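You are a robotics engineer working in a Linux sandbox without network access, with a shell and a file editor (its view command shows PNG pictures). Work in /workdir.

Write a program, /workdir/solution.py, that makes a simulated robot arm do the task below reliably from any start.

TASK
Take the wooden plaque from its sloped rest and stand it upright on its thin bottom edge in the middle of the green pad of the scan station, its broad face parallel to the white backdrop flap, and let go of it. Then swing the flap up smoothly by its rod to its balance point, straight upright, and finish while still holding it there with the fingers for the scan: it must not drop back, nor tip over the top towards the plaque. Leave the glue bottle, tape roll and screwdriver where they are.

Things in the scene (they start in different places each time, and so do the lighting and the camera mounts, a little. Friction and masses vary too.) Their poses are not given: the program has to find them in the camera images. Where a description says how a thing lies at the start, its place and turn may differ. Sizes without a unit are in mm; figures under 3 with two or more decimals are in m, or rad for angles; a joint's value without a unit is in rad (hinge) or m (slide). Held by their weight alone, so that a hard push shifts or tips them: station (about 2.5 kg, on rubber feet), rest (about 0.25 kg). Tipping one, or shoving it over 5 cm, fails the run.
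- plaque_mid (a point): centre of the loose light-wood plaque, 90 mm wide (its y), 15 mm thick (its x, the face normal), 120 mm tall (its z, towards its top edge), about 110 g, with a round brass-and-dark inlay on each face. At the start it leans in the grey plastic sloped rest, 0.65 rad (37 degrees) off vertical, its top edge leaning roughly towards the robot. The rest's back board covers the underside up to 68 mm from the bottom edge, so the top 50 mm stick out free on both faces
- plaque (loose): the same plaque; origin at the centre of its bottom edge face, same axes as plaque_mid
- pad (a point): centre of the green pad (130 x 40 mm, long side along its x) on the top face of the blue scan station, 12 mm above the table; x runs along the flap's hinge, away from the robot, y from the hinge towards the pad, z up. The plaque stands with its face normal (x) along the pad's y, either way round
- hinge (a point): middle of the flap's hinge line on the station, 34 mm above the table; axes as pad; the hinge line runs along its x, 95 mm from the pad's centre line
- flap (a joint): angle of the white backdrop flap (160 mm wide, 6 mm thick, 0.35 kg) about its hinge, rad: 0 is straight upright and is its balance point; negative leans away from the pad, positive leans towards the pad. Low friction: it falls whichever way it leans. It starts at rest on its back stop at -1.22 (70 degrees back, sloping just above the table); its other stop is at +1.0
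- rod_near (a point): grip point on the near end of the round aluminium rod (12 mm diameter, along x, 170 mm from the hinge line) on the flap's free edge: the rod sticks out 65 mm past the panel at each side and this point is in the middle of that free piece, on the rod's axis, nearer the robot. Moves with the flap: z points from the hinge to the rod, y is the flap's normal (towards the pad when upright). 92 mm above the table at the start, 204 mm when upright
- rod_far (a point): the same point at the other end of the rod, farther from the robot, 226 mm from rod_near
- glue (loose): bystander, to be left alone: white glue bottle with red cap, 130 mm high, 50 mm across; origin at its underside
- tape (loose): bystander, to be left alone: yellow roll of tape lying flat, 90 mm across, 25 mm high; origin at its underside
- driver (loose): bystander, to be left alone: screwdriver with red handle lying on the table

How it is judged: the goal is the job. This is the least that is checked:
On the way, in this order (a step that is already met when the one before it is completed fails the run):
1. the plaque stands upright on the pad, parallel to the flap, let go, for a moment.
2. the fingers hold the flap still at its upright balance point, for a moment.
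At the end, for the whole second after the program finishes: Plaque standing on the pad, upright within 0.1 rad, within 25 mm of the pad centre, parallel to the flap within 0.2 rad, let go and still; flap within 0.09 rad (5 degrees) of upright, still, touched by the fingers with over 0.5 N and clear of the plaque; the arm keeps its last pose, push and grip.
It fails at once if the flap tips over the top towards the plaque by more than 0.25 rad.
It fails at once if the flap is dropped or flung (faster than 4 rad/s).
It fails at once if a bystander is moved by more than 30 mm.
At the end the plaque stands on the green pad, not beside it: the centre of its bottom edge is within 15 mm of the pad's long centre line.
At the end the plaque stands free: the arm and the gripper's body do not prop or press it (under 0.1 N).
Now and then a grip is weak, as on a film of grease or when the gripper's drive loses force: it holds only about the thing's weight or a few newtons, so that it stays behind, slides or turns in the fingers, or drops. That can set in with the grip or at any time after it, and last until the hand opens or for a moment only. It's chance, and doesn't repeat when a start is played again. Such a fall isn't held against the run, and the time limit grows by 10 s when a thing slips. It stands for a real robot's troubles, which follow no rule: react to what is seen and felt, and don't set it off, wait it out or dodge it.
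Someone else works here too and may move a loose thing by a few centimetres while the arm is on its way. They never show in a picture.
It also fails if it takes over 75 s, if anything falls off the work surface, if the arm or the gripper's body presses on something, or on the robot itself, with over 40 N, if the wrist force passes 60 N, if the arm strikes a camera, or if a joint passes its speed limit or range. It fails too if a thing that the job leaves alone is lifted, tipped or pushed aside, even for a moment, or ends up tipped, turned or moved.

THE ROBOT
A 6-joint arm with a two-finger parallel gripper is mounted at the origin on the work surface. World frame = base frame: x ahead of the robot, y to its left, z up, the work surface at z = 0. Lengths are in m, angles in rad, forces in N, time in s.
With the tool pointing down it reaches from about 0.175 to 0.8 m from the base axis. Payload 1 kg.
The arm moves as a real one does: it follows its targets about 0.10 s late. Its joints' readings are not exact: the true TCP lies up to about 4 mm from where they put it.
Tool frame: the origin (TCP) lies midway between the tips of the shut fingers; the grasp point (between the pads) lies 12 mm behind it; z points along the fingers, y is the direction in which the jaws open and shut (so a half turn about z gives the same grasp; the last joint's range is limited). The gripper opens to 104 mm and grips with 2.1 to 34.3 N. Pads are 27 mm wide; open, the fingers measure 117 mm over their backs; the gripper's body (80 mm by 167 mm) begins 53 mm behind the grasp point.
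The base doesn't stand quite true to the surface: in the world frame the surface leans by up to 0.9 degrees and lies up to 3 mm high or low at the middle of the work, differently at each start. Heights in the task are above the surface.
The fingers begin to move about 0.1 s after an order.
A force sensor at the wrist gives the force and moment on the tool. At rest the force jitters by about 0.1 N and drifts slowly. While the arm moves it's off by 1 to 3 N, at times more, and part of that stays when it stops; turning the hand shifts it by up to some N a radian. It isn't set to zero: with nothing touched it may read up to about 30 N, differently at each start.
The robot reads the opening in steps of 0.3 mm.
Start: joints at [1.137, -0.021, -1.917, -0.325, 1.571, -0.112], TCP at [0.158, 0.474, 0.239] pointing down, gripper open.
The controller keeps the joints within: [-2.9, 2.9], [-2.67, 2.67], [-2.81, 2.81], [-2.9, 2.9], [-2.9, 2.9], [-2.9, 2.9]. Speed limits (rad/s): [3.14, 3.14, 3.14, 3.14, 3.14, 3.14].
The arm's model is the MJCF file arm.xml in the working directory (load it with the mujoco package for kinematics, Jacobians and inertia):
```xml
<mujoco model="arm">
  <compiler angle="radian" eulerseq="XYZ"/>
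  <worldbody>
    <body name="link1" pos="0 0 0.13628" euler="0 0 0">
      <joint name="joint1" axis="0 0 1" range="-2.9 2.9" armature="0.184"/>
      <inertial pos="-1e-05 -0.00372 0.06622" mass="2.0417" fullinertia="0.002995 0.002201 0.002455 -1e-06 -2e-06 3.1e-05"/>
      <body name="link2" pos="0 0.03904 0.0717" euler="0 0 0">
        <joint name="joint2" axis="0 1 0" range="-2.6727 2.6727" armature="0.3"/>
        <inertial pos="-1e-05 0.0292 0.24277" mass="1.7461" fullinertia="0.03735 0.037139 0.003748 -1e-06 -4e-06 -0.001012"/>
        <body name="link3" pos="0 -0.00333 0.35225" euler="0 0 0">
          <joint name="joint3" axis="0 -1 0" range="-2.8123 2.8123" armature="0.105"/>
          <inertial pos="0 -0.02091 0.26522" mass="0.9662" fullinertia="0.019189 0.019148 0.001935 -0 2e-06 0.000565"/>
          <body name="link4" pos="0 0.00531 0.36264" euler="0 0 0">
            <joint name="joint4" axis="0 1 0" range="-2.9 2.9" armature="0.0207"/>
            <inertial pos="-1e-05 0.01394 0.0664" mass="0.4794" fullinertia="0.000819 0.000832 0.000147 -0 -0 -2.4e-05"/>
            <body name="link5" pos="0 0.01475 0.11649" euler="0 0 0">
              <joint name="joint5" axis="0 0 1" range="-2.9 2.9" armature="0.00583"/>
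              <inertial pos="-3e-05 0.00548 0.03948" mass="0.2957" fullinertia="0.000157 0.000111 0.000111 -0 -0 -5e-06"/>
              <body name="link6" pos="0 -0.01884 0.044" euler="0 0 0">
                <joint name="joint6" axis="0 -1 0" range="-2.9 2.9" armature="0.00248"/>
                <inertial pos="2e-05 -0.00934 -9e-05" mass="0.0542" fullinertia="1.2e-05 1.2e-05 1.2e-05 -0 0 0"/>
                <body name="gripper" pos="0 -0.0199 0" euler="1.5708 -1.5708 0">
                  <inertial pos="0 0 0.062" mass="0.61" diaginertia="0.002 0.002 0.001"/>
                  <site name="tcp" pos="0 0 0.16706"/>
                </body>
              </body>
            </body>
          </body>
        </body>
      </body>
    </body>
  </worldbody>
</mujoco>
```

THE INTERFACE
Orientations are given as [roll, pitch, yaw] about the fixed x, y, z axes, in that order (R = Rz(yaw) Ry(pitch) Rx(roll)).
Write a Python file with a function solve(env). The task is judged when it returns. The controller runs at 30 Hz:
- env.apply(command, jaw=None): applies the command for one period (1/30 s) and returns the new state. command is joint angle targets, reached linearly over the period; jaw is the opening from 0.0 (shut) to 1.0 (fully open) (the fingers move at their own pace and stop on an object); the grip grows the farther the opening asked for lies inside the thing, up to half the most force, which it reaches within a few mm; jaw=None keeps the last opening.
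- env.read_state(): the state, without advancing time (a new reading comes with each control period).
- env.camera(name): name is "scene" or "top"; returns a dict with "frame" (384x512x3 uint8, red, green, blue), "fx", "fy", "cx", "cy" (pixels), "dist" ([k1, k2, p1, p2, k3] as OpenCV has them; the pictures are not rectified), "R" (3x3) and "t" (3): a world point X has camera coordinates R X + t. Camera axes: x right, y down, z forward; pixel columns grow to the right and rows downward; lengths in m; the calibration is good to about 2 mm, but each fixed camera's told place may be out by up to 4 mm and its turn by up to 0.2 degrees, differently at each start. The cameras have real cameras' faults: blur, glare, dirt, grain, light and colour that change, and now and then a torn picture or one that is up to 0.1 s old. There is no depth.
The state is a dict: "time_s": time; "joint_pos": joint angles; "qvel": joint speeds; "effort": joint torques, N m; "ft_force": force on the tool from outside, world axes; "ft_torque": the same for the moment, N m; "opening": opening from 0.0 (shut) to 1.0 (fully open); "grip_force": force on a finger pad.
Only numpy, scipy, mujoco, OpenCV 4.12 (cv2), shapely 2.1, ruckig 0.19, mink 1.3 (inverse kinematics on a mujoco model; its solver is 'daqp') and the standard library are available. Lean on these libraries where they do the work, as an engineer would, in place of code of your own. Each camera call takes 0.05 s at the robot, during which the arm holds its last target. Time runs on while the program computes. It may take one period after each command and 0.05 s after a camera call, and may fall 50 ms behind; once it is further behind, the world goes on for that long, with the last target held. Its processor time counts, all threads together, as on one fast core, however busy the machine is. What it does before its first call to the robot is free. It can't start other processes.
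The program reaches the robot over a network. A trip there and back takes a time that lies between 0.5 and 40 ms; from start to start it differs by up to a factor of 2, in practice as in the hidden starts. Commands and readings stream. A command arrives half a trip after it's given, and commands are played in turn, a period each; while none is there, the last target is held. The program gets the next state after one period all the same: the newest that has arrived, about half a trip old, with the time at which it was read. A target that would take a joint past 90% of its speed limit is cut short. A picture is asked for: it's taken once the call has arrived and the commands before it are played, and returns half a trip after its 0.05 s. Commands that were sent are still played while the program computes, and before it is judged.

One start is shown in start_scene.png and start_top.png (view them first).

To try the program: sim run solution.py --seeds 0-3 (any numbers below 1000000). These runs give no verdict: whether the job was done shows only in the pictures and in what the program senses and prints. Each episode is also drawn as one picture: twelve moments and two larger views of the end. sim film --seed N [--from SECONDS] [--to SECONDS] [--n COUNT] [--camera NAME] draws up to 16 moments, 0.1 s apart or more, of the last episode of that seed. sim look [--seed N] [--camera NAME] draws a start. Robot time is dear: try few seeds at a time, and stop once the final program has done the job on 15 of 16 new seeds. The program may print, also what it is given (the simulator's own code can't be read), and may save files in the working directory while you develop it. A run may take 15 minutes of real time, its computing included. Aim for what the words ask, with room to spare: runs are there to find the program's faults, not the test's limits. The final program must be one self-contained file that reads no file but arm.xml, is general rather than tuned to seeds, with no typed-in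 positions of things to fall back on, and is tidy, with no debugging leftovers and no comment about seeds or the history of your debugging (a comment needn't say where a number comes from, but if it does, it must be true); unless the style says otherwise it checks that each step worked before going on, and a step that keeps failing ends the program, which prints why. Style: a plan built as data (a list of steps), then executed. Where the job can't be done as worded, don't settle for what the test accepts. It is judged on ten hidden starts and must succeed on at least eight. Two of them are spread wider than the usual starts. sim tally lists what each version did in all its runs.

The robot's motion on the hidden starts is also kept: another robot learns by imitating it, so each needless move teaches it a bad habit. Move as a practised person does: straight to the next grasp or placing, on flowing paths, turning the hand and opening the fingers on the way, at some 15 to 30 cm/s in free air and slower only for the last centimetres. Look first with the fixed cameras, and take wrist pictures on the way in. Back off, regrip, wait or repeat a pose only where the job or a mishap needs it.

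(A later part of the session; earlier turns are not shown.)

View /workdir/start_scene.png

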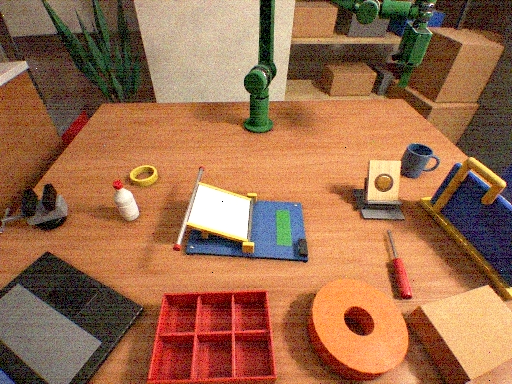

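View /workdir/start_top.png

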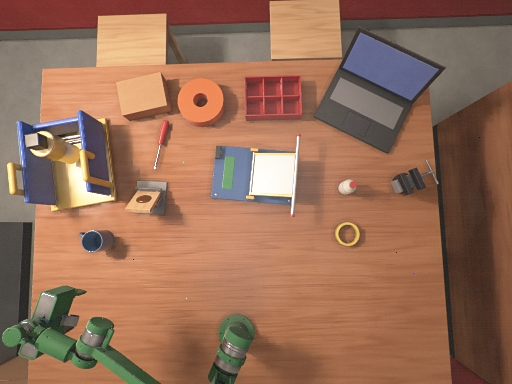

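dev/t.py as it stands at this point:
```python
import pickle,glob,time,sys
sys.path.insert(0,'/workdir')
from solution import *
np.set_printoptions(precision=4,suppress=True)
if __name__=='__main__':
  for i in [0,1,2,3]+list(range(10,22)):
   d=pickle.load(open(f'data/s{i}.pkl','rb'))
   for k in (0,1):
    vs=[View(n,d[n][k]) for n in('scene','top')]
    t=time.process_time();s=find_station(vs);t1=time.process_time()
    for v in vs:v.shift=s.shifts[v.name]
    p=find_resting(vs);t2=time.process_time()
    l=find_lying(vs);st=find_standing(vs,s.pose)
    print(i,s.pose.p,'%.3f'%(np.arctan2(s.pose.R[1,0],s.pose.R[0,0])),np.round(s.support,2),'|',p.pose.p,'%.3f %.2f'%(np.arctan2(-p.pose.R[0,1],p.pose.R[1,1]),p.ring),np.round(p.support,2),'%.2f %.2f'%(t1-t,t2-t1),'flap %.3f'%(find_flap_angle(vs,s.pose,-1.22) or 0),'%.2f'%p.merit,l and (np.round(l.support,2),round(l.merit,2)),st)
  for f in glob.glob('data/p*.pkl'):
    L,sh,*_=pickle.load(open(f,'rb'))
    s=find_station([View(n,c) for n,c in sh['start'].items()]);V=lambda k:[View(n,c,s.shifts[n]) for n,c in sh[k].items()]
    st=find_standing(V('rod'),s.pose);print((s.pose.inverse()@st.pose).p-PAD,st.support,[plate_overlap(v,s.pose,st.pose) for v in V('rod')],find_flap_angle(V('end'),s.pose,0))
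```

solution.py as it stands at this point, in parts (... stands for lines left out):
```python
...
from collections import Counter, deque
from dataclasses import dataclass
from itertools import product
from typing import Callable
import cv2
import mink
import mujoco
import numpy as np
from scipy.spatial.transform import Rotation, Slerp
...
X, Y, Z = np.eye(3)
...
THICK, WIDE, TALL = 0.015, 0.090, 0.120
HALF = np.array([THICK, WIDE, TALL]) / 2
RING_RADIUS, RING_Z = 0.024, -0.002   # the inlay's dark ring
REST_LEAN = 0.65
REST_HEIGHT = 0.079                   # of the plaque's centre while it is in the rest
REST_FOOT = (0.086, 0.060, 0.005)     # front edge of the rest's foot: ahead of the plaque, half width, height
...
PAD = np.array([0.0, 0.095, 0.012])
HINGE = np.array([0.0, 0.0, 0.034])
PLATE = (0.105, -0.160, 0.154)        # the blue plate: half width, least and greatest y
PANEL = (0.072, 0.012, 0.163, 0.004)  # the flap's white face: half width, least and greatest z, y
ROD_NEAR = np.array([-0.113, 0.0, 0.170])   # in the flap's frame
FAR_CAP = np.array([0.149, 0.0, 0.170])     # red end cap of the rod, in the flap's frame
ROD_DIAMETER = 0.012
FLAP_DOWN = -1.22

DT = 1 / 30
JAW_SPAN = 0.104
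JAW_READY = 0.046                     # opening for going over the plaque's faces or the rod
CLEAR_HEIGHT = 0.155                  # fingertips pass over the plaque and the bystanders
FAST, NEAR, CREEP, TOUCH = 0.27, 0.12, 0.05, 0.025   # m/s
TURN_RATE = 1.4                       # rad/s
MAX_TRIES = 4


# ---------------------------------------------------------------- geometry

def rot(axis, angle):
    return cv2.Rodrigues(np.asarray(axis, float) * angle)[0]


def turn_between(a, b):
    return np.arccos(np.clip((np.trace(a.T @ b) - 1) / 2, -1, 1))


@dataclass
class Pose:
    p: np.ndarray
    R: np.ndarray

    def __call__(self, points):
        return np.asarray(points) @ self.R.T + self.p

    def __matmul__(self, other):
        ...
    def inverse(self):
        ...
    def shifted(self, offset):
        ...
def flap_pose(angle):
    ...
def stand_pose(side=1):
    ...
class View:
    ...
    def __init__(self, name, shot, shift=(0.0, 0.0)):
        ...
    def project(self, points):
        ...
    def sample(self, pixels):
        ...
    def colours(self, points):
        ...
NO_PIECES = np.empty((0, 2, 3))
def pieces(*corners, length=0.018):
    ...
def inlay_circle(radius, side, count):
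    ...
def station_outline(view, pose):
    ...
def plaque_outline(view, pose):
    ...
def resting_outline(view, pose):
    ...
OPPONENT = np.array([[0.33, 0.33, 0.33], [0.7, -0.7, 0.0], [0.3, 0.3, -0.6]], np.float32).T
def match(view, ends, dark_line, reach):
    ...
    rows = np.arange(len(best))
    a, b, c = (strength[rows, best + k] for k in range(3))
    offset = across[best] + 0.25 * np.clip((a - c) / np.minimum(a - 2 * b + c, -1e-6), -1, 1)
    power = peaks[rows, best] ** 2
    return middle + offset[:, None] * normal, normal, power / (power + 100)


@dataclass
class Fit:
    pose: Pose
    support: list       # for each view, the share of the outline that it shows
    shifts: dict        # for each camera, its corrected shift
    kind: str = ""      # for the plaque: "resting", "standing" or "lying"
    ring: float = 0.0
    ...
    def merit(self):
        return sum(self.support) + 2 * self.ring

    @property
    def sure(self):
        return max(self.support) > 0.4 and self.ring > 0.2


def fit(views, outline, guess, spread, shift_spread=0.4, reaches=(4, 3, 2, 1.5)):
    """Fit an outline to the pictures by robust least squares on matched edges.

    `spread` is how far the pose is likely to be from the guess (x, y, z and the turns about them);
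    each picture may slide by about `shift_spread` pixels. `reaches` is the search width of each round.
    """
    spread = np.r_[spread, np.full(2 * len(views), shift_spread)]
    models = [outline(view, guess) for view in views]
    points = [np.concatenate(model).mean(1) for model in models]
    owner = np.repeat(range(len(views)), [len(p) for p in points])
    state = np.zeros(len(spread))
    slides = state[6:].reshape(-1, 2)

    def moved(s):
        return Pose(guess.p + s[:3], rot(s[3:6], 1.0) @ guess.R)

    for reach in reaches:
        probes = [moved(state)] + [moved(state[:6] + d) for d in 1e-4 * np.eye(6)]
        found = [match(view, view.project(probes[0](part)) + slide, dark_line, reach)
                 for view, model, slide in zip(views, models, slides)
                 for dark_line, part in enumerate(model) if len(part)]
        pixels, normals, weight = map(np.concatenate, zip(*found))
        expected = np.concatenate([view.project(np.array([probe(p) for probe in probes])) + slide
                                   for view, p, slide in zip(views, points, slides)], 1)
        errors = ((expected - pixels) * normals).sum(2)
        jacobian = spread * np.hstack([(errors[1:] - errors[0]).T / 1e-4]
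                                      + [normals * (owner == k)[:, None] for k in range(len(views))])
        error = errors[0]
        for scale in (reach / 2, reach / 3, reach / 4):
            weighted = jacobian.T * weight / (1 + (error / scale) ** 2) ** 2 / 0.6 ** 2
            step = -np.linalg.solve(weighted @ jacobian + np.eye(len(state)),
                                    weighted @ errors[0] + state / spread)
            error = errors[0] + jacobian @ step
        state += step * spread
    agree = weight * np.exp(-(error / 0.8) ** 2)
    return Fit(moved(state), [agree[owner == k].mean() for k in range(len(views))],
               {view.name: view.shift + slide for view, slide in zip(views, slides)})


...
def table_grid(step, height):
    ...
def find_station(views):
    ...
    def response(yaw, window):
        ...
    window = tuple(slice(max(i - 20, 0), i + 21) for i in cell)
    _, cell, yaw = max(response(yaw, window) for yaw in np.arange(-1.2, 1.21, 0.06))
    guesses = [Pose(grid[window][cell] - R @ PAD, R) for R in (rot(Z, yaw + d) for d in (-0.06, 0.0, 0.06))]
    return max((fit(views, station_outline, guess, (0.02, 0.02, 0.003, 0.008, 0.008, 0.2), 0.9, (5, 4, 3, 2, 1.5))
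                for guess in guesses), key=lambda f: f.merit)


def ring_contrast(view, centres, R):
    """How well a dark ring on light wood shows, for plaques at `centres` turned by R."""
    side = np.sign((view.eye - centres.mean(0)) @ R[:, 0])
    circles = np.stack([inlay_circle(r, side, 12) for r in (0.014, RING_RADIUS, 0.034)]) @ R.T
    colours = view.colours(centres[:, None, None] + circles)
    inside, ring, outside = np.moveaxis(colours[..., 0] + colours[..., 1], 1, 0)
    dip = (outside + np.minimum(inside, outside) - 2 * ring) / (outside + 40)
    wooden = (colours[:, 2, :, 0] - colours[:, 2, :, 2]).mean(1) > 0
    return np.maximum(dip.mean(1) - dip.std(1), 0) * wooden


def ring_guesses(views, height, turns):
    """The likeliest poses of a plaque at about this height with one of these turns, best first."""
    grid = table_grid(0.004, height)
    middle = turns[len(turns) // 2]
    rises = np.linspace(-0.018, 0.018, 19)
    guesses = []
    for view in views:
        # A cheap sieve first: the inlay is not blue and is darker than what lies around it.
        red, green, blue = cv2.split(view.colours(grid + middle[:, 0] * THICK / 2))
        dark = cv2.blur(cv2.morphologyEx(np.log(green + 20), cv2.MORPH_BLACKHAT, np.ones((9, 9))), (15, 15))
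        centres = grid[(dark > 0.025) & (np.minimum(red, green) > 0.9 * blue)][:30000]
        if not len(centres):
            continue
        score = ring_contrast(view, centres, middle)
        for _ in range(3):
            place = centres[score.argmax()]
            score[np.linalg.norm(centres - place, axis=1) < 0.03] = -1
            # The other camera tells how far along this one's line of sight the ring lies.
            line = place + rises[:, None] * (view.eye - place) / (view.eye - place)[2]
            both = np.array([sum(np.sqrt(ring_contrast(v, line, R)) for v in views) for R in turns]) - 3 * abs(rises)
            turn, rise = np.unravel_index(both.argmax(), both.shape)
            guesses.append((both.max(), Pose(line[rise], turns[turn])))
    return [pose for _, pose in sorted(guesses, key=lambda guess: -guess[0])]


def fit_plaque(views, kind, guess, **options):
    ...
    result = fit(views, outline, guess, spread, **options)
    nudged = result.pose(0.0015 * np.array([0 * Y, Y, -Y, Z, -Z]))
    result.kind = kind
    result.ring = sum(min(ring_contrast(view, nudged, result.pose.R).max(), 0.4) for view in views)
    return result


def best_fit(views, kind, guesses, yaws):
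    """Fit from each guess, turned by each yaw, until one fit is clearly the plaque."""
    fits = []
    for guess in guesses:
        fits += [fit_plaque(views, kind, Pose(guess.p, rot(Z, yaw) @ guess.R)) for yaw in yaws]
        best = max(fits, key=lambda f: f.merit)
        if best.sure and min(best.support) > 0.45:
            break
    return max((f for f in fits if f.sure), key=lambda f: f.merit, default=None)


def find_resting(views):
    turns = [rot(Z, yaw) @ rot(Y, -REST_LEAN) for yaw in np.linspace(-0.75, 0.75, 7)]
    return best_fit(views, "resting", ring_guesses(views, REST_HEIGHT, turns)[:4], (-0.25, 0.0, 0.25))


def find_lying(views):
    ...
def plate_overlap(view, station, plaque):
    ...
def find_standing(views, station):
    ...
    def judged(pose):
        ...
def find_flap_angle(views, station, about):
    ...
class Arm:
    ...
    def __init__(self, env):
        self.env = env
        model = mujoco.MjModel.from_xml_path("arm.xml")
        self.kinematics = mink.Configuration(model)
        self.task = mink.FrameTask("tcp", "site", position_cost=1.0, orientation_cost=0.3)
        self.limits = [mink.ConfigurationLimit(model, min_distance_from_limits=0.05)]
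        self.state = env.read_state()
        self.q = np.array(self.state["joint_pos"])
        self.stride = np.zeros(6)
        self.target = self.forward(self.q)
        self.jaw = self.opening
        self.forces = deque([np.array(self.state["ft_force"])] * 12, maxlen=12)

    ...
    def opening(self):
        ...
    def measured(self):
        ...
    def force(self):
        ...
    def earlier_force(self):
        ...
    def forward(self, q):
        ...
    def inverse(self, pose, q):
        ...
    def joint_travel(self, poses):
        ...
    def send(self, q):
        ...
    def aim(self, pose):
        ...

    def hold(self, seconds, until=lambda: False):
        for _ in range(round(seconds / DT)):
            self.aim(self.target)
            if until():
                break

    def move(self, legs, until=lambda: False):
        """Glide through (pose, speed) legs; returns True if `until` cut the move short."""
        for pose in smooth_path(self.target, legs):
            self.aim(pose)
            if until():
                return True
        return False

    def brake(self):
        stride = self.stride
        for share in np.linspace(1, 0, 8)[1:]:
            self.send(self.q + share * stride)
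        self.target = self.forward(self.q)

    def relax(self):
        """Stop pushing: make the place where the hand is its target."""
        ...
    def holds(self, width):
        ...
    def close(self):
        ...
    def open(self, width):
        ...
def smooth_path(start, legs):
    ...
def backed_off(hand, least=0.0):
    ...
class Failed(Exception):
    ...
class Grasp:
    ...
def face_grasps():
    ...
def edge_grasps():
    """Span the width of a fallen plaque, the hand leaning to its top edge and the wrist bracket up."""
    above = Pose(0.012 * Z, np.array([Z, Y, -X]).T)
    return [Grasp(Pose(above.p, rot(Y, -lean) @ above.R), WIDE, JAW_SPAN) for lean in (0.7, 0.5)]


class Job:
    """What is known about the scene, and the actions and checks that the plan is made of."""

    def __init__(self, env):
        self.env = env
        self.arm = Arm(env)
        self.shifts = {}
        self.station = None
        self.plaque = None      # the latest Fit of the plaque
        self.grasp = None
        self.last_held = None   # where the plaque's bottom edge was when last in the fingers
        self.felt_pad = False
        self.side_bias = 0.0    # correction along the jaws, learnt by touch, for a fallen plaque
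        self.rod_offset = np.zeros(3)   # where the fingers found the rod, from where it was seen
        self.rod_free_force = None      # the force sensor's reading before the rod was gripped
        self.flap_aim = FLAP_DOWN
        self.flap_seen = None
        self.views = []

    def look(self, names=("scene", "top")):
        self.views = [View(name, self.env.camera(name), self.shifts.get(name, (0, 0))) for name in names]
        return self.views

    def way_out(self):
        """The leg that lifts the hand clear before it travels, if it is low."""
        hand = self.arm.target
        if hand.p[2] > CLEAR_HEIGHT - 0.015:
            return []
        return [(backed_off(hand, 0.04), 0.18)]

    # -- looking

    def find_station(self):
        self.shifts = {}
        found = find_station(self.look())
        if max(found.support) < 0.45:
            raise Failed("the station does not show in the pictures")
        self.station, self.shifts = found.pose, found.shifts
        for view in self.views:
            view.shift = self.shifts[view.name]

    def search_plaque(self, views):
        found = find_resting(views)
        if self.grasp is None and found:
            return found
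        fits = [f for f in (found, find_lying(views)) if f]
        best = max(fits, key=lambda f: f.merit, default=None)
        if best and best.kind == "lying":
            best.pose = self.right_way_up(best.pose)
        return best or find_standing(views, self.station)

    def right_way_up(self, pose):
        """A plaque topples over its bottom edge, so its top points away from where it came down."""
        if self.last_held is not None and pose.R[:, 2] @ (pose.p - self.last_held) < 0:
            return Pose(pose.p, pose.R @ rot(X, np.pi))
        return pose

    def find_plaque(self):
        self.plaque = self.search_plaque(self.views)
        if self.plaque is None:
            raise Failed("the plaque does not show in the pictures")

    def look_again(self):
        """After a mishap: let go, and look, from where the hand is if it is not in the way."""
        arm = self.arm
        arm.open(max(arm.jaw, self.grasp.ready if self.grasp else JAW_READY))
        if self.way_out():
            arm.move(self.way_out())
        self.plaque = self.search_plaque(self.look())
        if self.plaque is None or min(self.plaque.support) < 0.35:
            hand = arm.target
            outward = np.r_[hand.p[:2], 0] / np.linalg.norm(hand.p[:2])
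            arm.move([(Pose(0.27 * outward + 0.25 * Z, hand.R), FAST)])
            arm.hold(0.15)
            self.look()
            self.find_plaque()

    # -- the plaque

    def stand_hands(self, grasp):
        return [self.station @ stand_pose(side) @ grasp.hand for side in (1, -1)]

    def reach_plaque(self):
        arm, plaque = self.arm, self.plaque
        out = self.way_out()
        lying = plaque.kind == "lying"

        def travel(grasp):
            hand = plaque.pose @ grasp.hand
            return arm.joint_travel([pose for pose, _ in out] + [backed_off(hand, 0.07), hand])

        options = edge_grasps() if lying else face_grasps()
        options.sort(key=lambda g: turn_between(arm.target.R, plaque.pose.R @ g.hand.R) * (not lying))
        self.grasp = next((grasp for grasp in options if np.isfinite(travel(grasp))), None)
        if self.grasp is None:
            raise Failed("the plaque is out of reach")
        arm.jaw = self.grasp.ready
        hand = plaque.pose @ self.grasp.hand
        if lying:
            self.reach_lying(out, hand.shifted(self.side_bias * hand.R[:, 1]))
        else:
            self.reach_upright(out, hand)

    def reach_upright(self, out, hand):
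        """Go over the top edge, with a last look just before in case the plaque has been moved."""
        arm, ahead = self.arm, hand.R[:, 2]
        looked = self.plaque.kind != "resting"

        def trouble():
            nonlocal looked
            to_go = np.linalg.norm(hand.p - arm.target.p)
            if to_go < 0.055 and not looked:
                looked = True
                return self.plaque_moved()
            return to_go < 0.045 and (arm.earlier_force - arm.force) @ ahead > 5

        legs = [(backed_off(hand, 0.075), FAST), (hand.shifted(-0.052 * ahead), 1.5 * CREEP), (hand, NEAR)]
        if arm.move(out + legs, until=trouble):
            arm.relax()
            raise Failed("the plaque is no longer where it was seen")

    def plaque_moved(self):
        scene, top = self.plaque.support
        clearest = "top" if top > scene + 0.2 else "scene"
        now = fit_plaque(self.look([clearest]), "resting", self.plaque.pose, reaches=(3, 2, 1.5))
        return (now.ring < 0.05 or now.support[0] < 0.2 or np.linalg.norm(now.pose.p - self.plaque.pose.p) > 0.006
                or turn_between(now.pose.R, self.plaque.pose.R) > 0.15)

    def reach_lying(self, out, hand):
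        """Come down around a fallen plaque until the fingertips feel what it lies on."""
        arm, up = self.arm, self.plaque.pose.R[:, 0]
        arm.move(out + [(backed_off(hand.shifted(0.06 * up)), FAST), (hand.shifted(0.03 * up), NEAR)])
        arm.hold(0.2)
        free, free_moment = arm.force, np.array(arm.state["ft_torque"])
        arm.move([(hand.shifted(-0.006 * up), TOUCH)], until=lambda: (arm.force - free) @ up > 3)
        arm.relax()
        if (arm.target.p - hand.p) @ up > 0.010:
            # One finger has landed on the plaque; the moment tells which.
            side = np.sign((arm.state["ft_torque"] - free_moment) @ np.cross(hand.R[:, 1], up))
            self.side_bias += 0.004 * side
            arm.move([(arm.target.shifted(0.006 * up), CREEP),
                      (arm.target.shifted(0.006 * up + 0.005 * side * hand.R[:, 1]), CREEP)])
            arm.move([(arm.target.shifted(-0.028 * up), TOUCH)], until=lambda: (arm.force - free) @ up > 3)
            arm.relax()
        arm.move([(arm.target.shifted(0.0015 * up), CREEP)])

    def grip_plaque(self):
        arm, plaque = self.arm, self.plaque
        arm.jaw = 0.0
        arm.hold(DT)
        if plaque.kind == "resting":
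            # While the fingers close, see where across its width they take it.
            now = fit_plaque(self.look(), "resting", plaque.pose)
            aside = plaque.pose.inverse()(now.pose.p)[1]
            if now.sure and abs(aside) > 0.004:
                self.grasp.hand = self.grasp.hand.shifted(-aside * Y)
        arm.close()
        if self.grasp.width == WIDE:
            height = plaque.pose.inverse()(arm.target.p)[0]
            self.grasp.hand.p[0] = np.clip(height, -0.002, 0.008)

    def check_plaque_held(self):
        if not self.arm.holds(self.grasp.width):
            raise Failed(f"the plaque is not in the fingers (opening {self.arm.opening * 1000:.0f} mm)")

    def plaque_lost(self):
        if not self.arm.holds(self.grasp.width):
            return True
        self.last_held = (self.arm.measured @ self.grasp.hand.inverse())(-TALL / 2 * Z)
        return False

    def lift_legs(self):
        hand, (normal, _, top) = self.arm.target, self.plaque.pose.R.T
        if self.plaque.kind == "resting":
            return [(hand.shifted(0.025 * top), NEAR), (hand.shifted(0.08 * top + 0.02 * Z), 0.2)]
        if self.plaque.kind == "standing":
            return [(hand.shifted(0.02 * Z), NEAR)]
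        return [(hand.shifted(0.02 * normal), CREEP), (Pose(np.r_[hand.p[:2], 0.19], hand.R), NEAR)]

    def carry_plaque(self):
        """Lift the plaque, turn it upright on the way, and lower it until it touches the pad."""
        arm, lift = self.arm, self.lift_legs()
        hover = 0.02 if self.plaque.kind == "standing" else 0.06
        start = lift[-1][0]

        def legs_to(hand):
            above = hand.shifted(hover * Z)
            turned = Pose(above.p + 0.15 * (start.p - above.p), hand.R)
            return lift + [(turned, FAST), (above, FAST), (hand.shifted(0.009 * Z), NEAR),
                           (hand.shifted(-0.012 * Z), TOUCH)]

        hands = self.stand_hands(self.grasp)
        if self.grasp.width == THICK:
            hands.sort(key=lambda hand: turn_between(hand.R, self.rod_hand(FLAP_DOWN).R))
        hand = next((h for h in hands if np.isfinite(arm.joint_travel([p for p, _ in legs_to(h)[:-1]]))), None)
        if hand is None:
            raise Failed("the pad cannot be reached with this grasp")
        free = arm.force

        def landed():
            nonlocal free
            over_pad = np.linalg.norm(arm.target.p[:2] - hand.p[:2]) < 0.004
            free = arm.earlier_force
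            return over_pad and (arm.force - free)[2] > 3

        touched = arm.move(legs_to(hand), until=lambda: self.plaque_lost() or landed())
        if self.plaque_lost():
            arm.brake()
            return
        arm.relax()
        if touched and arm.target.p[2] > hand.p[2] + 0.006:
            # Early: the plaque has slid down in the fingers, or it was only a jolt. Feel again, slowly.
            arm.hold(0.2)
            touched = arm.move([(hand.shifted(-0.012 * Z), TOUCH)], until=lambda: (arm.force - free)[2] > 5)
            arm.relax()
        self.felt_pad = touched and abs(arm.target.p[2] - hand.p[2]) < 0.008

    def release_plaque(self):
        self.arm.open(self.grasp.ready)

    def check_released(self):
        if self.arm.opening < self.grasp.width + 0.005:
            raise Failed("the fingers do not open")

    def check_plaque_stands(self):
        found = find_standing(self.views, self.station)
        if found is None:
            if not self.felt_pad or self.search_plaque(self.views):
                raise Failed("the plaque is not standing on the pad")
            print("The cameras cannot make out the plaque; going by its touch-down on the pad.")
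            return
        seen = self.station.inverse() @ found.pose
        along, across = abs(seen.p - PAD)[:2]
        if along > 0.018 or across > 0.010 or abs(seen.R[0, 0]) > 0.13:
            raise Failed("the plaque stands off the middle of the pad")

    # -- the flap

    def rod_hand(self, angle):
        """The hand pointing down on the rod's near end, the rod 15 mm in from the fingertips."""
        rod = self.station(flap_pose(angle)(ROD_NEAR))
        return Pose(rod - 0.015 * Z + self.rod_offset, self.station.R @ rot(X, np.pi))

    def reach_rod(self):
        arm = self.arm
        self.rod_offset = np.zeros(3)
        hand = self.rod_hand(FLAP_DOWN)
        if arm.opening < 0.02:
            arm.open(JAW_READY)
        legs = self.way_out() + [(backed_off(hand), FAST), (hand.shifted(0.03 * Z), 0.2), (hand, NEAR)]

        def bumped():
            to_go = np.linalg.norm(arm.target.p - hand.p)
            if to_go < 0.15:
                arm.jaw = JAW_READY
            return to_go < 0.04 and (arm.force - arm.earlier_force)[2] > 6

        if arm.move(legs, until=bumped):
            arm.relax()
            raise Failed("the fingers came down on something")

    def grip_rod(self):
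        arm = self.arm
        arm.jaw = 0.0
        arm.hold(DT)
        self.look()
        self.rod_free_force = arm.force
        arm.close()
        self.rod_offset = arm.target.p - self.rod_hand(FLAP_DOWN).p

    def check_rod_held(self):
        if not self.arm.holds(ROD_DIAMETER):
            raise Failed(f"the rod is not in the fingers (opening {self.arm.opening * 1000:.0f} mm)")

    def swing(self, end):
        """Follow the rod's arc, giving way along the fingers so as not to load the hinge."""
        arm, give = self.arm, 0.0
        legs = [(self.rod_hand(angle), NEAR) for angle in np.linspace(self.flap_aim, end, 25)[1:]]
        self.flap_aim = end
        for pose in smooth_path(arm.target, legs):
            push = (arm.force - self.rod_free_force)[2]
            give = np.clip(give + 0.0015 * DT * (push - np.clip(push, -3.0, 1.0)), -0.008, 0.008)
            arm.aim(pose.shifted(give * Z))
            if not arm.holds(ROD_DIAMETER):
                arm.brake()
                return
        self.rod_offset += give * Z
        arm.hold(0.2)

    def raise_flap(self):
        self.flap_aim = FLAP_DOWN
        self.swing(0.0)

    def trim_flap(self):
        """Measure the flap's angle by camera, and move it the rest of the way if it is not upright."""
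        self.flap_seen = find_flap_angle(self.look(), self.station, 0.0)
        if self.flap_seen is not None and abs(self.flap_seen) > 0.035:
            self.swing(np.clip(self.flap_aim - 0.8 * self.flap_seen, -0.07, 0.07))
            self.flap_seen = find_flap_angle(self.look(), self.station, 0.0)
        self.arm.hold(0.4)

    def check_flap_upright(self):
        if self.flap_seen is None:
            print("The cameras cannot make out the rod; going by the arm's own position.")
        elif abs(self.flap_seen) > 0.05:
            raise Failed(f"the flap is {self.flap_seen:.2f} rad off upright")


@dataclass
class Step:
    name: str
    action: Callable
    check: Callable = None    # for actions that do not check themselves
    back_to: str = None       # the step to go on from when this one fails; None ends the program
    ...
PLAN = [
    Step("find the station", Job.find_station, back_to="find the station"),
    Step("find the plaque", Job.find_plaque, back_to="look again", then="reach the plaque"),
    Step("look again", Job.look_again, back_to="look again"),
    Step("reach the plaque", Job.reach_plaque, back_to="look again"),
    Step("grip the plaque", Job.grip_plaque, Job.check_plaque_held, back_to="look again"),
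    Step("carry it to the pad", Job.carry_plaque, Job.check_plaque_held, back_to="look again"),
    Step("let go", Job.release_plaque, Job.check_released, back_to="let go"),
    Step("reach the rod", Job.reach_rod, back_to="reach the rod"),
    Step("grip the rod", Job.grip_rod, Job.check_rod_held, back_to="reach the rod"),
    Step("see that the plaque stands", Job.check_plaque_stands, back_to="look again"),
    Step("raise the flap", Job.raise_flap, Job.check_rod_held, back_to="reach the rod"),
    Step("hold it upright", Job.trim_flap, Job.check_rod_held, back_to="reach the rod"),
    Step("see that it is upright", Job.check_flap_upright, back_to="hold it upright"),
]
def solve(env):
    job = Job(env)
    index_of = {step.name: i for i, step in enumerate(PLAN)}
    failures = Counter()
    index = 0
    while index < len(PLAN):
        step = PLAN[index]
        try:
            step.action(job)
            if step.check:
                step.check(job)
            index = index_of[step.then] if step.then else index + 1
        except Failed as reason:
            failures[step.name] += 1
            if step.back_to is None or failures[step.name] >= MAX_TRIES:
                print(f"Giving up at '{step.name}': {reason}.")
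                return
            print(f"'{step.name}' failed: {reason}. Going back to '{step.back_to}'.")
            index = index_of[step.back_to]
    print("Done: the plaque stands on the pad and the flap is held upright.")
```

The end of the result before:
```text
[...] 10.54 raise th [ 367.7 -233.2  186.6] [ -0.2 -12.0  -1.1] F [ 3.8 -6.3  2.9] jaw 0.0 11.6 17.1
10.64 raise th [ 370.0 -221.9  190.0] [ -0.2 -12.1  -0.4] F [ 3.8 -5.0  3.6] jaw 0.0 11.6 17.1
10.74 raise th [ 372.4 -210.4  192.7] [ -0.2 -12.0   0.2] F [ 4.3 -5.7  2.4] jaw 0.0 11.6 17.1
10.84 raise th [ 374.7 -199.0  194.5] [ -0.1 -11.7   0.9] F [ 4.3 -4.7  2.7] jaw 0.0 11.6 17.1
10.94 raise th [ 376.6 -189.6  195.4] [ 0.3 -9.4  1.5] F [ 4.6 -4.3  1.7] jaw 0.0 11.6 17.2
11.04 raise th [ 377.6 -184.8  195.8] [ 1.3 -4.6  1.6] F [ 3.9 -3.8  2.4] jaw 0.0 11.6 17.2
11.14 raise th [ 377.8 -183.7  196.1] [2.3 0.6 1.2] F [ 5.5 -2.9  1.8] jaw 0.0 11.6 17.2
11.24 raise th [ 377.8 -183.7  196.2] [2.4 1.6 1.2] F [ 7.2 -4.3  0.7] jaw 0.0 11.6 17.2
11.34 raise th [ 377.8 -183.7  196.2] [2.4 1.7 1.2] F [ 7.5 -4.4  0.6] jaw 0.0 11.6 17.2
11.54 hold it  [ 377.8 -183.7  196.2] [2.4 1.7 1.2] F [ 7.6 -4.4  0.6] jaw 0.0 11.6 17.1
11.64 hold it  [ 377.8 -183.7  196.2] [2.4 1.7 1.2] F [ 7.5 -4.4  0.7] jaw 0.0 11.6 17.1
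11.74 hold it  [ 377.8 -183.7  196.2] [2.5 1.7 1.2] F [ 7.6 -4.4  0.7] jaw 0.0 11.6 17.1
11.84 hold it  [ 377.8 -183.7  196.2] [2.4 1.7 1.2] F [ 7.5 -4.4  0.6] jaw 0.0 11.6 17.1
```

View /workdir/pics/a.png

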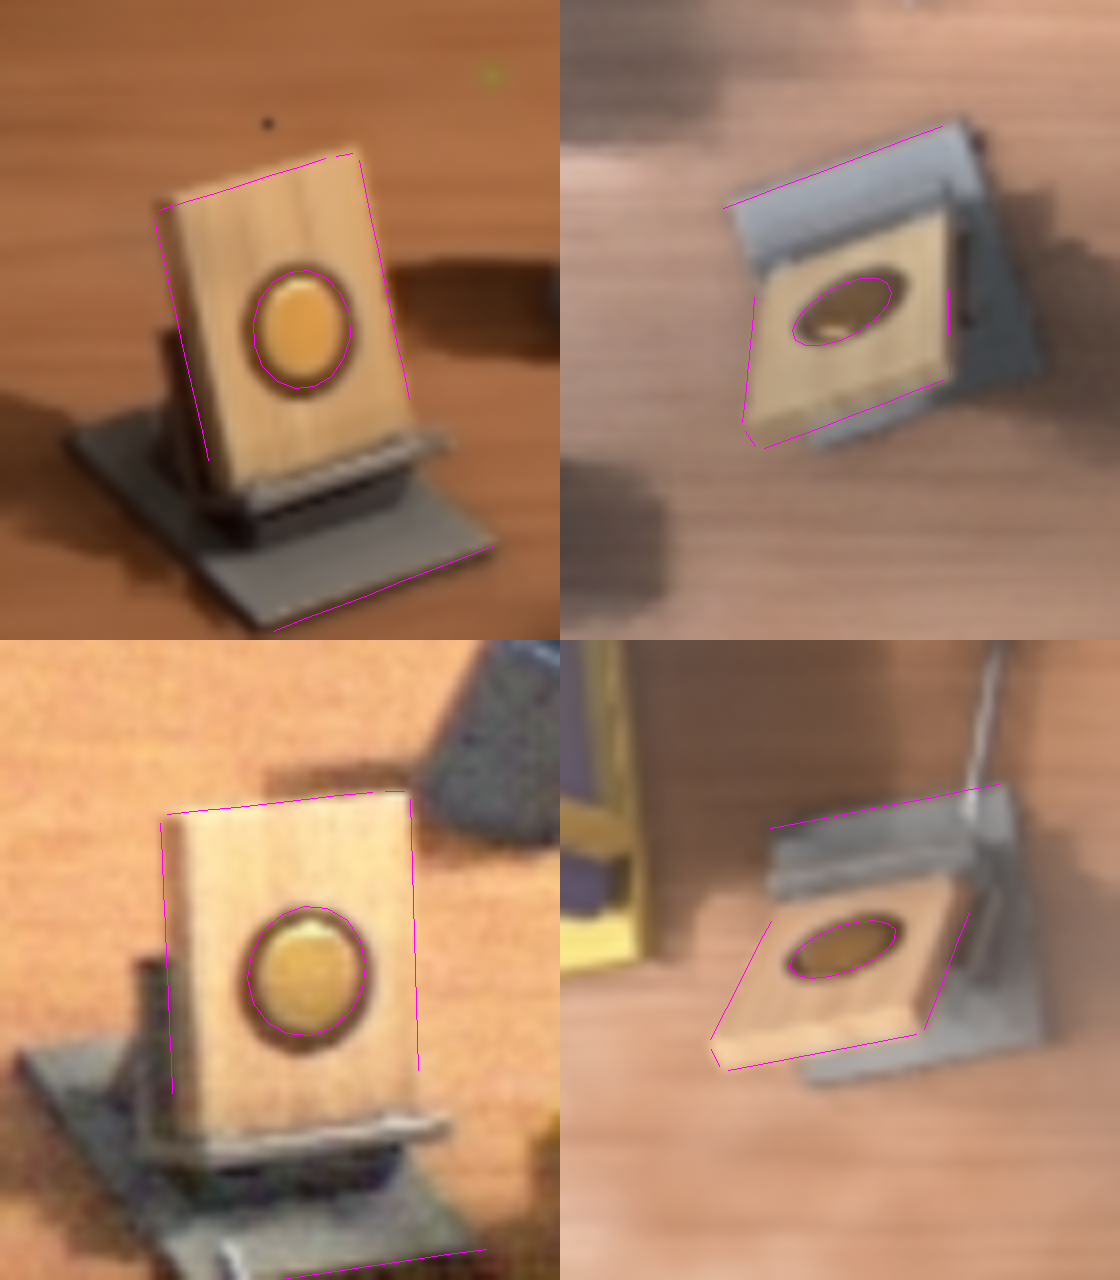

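```bash
cd /workdir; export OMP_NUM_THREADS=1 OPENBLAS_NUM_THREADS=1; python - <<'E'
s=open('solution.py').read()
def rep(a,b,n=1):
    global s
    assert s.count(a)==n,(a,s.count(a)); s=s.replace(a,b)
def between(a,b,new):
    global s
    i=s.index(a);j=s.index(b,i);s=s[:i]+new+s[j:]
rep("def fit(views, outline, guess, spread, shift_spread=0.4, reaches=(4, 3, 2, 1.5)):","def fit(views, outline, guess, spread, shift_spread=0.4, reaches=(4, 3, 2, 1.5), height=None):")
rep("""`reaches` is the search width of each round.
""","""`reaches` is the search width of each round.
    `height` is the likeliest z, if that is not the guess's.
""")
rep("""    slides = state[6:].reshape(-1, 2)
""","""    slides = state[6:].reshape(-1, 2)
    if height is not None:
        state[2] = guess.p[2] - height
        guess = guess.shifted(-state[2] * Z)
""")
rep("""            turn, rise = np.unravel_index(both.argmax(), both.shape)
            guesses.append((both.max(), Pose(line[rise], turns[turn])))
    return [pose for _, pose in sorted(guesses, key=lambda guess: -guess[0])]
""","""            turn, rise = np.unravel_index(both.argmax(), both.shape)
            guesses.append((both.max(), [Pose(p, turns[turn]) for p in (line[rise], place)]))
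    return [poses for _, poses in sorted(guesses, key=lambda guess: -guess[0])]
""")
rep('''"""The likeliest poses of a plaque at about this height with one of these turns, best first."""''','''"""For each likely ring, best first, poses of a plaque at about this height with one of these turns."""''')
between("def best_fit","        best = max(fits",'''def best_fit(views, kind, guesses, yaws, **options):
    """Fit from each ring's poses, turned by each yaw, until one fit is clearly the plaque."""
    fits = []
    for poses in guesses:
        fits += [fit_plaque(views, kind, Pose(pose.p, rot(Z, yaw) @ pose.R), **options)
                 for pose, yaw in product(poses, yaws)]
''')
rep("def find_resting(views):","def find_resting(views, table):")
rep('''    return best_fit(views, "resting", ring_guesses(views, REST_HEIGHT, turns)[:4], (-0.25, 0.0, 0.25))''',
'''    height = table + REST_HEIGHT
    return best_fit(views, "resting", ring_guesses(views, height, turns)[:4], (-0.25, 0.0, 0.25), height=height)''')
rep("found = find_resting(views)","found = find_resting(views, self.station.p[2])")
rep("def ring_contrast(",'''def station_patch():
    """Points on and just around the station's plate and lowered flap."""
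    plate = [(x, y, PAD[2]) for x, y in product(np.arange(-0.126, 0.13, 0.014), np.arange(0.03, 0.18, 0.013))]
    flap = [(x, 0.0, z) for x, z in product(np.arange(-0.096, 0.1, 0.016), np.arange(0.02, 0.2, 0.028))]
    return np.concatenate([plate, flap_pose(FLAP_DOWN)(flap)])


def track_station(views, station, tints):
    """Find the station within some centimetres of where it was, by the tints it had there and its edges."""
    patch = station_patch()
    steps = np.array(list(product(np.arange(-9, 10) * 0.008, repeat=2)))
    guesses = []
    for yaw in np.linspace(-0.2, 0.2, 5):
        turned = Pose(station.p, rot(Z, yaw) @ station.R)
        cost = 0
        for view in views:
            here, ahead, left = view.project(turned(patch) + 0.01 * np.array([0 * X, X, Y])[:, None])
            pixels = here + np.tensordot(steps, [ahead - here, left - here], 1) / 0.01
            difference = np.abs(view.sample(pixels) @ OPPONENT[:, 1:] - tints[view.name])
            cost = cost + np.minimum(difference[..., 0] + difference[..., 1], 40).mean(1)
        guesses.append((cost.min(), turned.shifted(np.r_[steps[cost.argmin()], 0])))
    starts = (station, min(guesses, key=lambda guess: guess[0])[1])
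    spread = (0.02, 0.02, 1e-4, 1e-4, 1e-4, 0.2)
    return max((fit(views, station_outline, start, spread, 0.1) for start in starts), key=lambda f: f.merit)


def ring_contrast(''')
between("    def move(self, legs","    def brake",'''    def move(self, legs, until=lambda: False):
        """Glide through (pose, speed) legs; returns True if `until` cut the move short."""
        path = smooth_path(self.target, legs)
        strides = np.linalg.norm(np.diff([pose.p for pose in path], axis=0), axis=1)
        for pose, self.to_go in zip(path, np.r_[np.cumsum(strides[::-1])[::-1], 0.0]):
            self.aim(pose)
            if until():
                return True
        return False

''')
rep("        self.jaw = self.opening\n","        self.jaw = self.opening\n        self.to_go = 0.0        # length of the rest of the present move\n")
rep('''@dataclass
class Grasp''','''class Moved(Failed):
    """The step's goal has been moved and found again, so the same step is to be run once more."""


@dataclass
class Grasp''')
rep("        self.station = None\n","        self.station = None\n        self.tints = {}         # the station's colours in each camera\n        self.watcher = None     # the camera for a quick look at the station\n")
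rep("        self.grasp = None\n","        self.grasp = None\n        self.lifted = False\n")
rep("    # -- looking\n",'''    def approach(self, legs, glance, glance_at, until):
        """Move, calling `glance` once when `glance_at` of the way is left."""
        pending = [glance]

        def watch():
            if pending and self.arm.to_go < glance_at:
                pending.pop()()
            return until()

        return self.arm.move(legs, watch)

    # -- looking
''')
rep('''            view.shift = self.shifts[view.name]
''','''            view.shift = self.shifts[view.name]
            self.tints[view.name] = view.colours(self.station(station_patch())) @ OPPONENT[:, 1:]
        self.watcher = "scene" if found.support[0] > 0.35 else "top"

    def station_moved_to(self, views):
        """The station's new pose, or None if it is seen where it was or not seen clearly."""
        now = track_station(views, self.station, self.tints)
        marks = [PAD, flap_pose(FLAP_DOWN)(ROD_NEAR)]
        shift = np.linalg.norm(now.pose(marks) - self.station(marks), axis=1).max()
        return now.pose if shift > 0.006 and max(now.support) > 0.3 else None

    def update_station(self):
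        self.station = self.station_moved_to(self.views) or self.station

    def glance_at_station(self):
        if self.station_moved_to(self.look([self.watcher])):
            self.arm.brake()
            self.look()
            self.update_station()
            raise Moved("the station has been moved")
''')
rep('''        self.plaque = self.search_plaque(self.look())
''','''        self.look()
        self.update_station()
        self.plaque = self.search_plaque(self.views)
''')
between('        looked = self.plaque.kind != "resting"','    def reach_lying','''        legs = [(backed_off(hand, 0.075), FAST), (hand.shifted(-0.052 * ahead), SLOW), (hand, 0.1)]
        if self.approach(out + legs, self.glance_at_plaque, 0.056,
                         until=lambda: arm.to_go < 0.045 and (arm.earlier_force - arm.force) @ ahead > 5):
            arm.relax()
            raise Failed("the fingers came down on something")

    def glance_at_plaque(self):
        if self.plaque.kind != "resting":
            return
        scene, top = self.plaque.support
        views = self.look(["top" if top > scene + 0.2 else "scene"])
        now = fit_plaque(views, "resting", self.plaque.pose, reaches=(3, 2, 1.5))
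        if (now.ring < 0.05 or now.support[0] < 0.2 or np.linalg.norm(now.pose.p - self.plaque.pose.p) > 0.006
                or turn_between(now.pose.R, self.plaque.pose.R) > 0.15):
            self.arm.brake()
            raise Failed("the plaque is no longer where it was seen")

''')
rep("FAST, NEAR, CREEP, TOUCH = 0.27, 0.12, 0.05, 0.025   # m/s","FAST, NEAR, SLOW, TOUCH = 0.27, 0.12, 0.07, 0.025   # m/s")
s=s.replace("CREEP","SLOW")
rep("        arm.close()\n        if self.grasp.width","        arm.close()\n        self.lifted = False\n        if self.grasp.width")
rep('''        if self.plaque.kind == "resting":
            return [(hand.shifted(0.025''','''        if self.lifted:
            return []
        if self.plaque.kind == "resting":
            return [(hand.shifted(0.025''')
between("        hover = 0.02 if","        hands = self.stand_hands",'''        start = lift[-1][0] if lift else arm.target
        self.lifted = True

        def legs_to(hand):
            above = hand.shifted(np.clip(start.p[2] - hand.p[2], 0.02, 0.06) * Z)
            turned = Pose(above.p + 0.15 * (start.p - above.p), hand.R)
            speed = FAST if np.linalg.norm(above.p - start.p) > 0.08 else NEAR
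            return lift + [(turned, speed), (above, speed), (hand.shifted(0.008 * Z), 0.1),
                           (hand.shifted(-0.012 * Z), TOUCH)]

''')
rep("touched = arm.move(legs_to(hand), until=lambda: self.plaque_lost() or landed())","touched = self.approach(legs_to(hand), self.glance_at_station, 0.032, lambda: self.plaque_lost() or landed())")
between("        legs = self.way_out() + [(backed_off(hand), FAST)","            arm.relax()",'''        out = self.way_out()
        if abs(hand.p - arm.target.p)[:2].max() < 0.08:
            out = [(Pose(np.r_[arm.target.p[:2], hand.p[2] + 0.04], arm.target.R), NEAR)]
        else:
            out += [(backed_off(hand), FAST)]

        def bumped():
            if arm.to_go < 0.15:
                arm.jaw = JAW_READY
            return arm.to_go < 0.035 and (arm.force - arm.earlier_force)[2] > 5

        if self.approach(out + [(hand.shifted(0.04 * Z), 0.18), (hand, SLOW)], self.glance_at_station, 0.038, bumped):
''')
rep("        self.look()\n        self.rod_free_force","        self.look()\n        self.update_station()\n        self.rod_free_force")
between('        """Follow the rod\'s arc','        legs = [(self.rod_hand','''        """Follow the rod's arc, giving way along the rod and the fingers so as not to load the hinge."""
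        arm, give = self.arm, np.zeros(2)
        axes = np.array([self.station.R[:, 0], Z])
''')
between("            push = (arm.force","            if not arm.holds(ROD",'''            push = axes @ (arm.force - self.rod_free_force)
            excess = push - np.clip(push, (-2.0, -3.0), (2.0, 1.0))
            give = np.clip(give + 0.0015 * DT * excess, -0.008, 0.008)
            arm.aim(pose.shifted(give @ axes))
''')
rep("self.rod_offset += give * Z","self.rod_offset += give @ axes")
between("            if step.back_to is None","    print(\"Done",'''            if failures[step.name] >= MAX_TRIES:
                print(f"Giving up at '{step.name}': {reason}.")
                return
            again = step.name if isinstance(reason, Moved) else step.back_to
            print(f"'{step.name}': {reason}. Going on from '{again}'.")
            index = index_of[again]
''')
rep("when this one fails; None ends the program","when this one fails")
open('solution.py','w').write(s)
t=open('dev/t.py').read().replace("find_resting(vs)","find_resting(vs,s.pose.p[2])").replace("in (0,1):","in (0,):").replace("l=find_lying(vs);st=find_standing(vs,s.pose)","""l=st=None;ti={v.name:v.colours(s.pose(station_patch()))@OPPONENT[:,1:] for v in vs};E=[];t3=time.process_time()
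    v2=[View('scene',d['scene'][1],s.shifts['scene'])]
    for k in range(12):
        g=Pose(s.pose.p+np.r_[np.random.uniform(-.05,.05,2),0]*(k>0),rot(Z,np.random.uniform(-.2,.2)*(k>0))@s.pose.R);r=track_station(v2,g,ti);E.append(np.linalg.norm(r.pose([-.113,-.16,.09])-s.pose([-.113,-.16,.09])))
    st='%.1f %.1f t%.3f'%(E[0]*1e3,max(E)*1e3,(time.process_time()-t3)/12)""")
open('dev/t.py','w').write(t)
E
python dev/t.py
```

```text
0 [ 0.5571 -0.1052  0.0039] -0.241 [0.73 0.66] | [0.5036 0.3407 0.0884] 0.188 0.57 [0.61 0.56] 0.10 0.42 flap -1.219 2.30 None 0.4 0.4 t0.023
1 [ 0.5301 -0.121  -0.0015] 0.222 [0.83 0.81] | [0.4408 0.2148 0.0789] -0.022 0.71 [0.68 0.69] 0.09 0.28 flap -1.231 2.78 None 0.4 0.5 t0.031
2 [ 0.525  -0.1128 -0.0007] -0.202 [0.85 0.82] | [0.4824 0.3195 0.0825] -0.267 0.70 [0.58 0.69] 0.08 0.38 flap -1.214 2.67 None 0.4 0.5 t0.019
3 [ 0.4826 -0.0478 -0.0006] 0.039 [0.68 0.75] | [0.4066 0.3605 0.0802] -0.190 0.66 [0.57 0.68] 0.06 0.21 flap -1.194 2.56 None 1.2 1.6 t0.019
10 [ 0.535  -0.1378  0.0011] -0.174 [0.82 0.83] | [0.4285 0.251  0.0853] 0.256 0.65 [0.65 0.64] 0.06 0.19 flap -1.221 2.58 None 0.5 0.5 t0.018
11 [ 0.5089 -0.2166 -0.0011] -0.235 [0.79 0.28] | [0.4365 0.2117 0.0755] -0.206 0.61 [0.67 0.6 ] 0.09 0.26 flap -1.226 2.49 None 0.2 0.2 t0.032
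12 [ 0.5859 -0.0733  0.    ] -0.166 [0.78 0.72] | [0.522  0.2564 0.0776] -0.222 0.61 [0.76 0.69] 0.06 0.32 flap -1.207 2.68 None 0.3 0.3 t0.032
13 [ 0.58   -0.1192  0.001 ] -0.119 [0.86 0.62] | [0.4438 0.2783 0.0823] -0.299 0.60 [0.76 0.56] 0.08 0.44 flap -1.223 2.51 None 0.1 0.2 t0.031
14 [ 0.5301 -0.191   0.0012] 0.180 [0.84 0.76] | [0.444  0.2139 0.0803] 0.175 0.65 [0.73 0.68] 0.09 0.34 flap -1.218 2.70 None 0.5 0.6 t0.021
15 [ 0.5882 -0.0874 -0.0009] -0.228 [0.72 0.72] | [0.5075 0.2468 0.0819] -0.053 0.57 [0.65 0.57] 0.06 0.17 flap -1.215 2.35 None 0.6 0.6 t0.017
16 [ 0.5426 -0.0653  0.0002] -0.078 [0.63 0.72] | [0.4771 0.2921 0.0794] 0.258 0.58 [0.69 0.63] 0.06 0.23 flap -1.203 2.48 None 0.2 0.2 t0.019
17 [ 0.603  -0.0952  0.0003] -0.062 [0.75 0.8 ] | [0.4785 0.3133 0.0831] 0.086 0.64 [0.57 0.57] 0.08 0.17 flap -1.228 2.40 None 0.3 12.7 t0.021
18 [ 0.4571 -0.1497 -0.    ] -0.211 [0.77 0.68] | [0.4361 0.219  0.0802] 0.090 0.57 [0.7  0.66] 0.06 0.18 flap -1.215 2.49 None 0.5 1.9 t0.024
19 [ 0.5569 -0.1432  0.0002] -0.217 [0.82 0.79] | [0.4742 0.2229 0.081 ] 0.072 0.63 [0.65 0.44] 0.09 0.28 flap -1.219 2.35 None 0.3 0.3 t0.019
20 [ 0.5009 -0.0972  0.0003] 0.013 [0.73 0.75] | [0.4399 0.2575 0.0772] 0.354 0.56 [0.72 0.55] 0.08 0.32 flap -1.212 2.39 None 1.7 5.6 t0.028
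21 [ 0.4894 -0.204   0.0035] -0.202 [0.46 0.8 ] | [0.41   0.2189 0.081 ] -0.184 0.69 [0.4  0.54] 0.09 0.35 flap -1.179 2.32 None 0.5 9.8 t0.024
[-0.0005  0.0037  0.0602] [np.float64(0.6985404329677741), np.float64(0.5991156019519714)] [np.float64(0.8250377073906485), np.float64(0.7362637362637363)] 0.01862963146249832
[-0.0027  0.0022  0.0606] [np.float64(0.7574032875003454), np.float64(0.45138776791062796)] [np.float64(0.7538071065989848), np.float64(0.4557823129251701)] -0.009457289007604805
```

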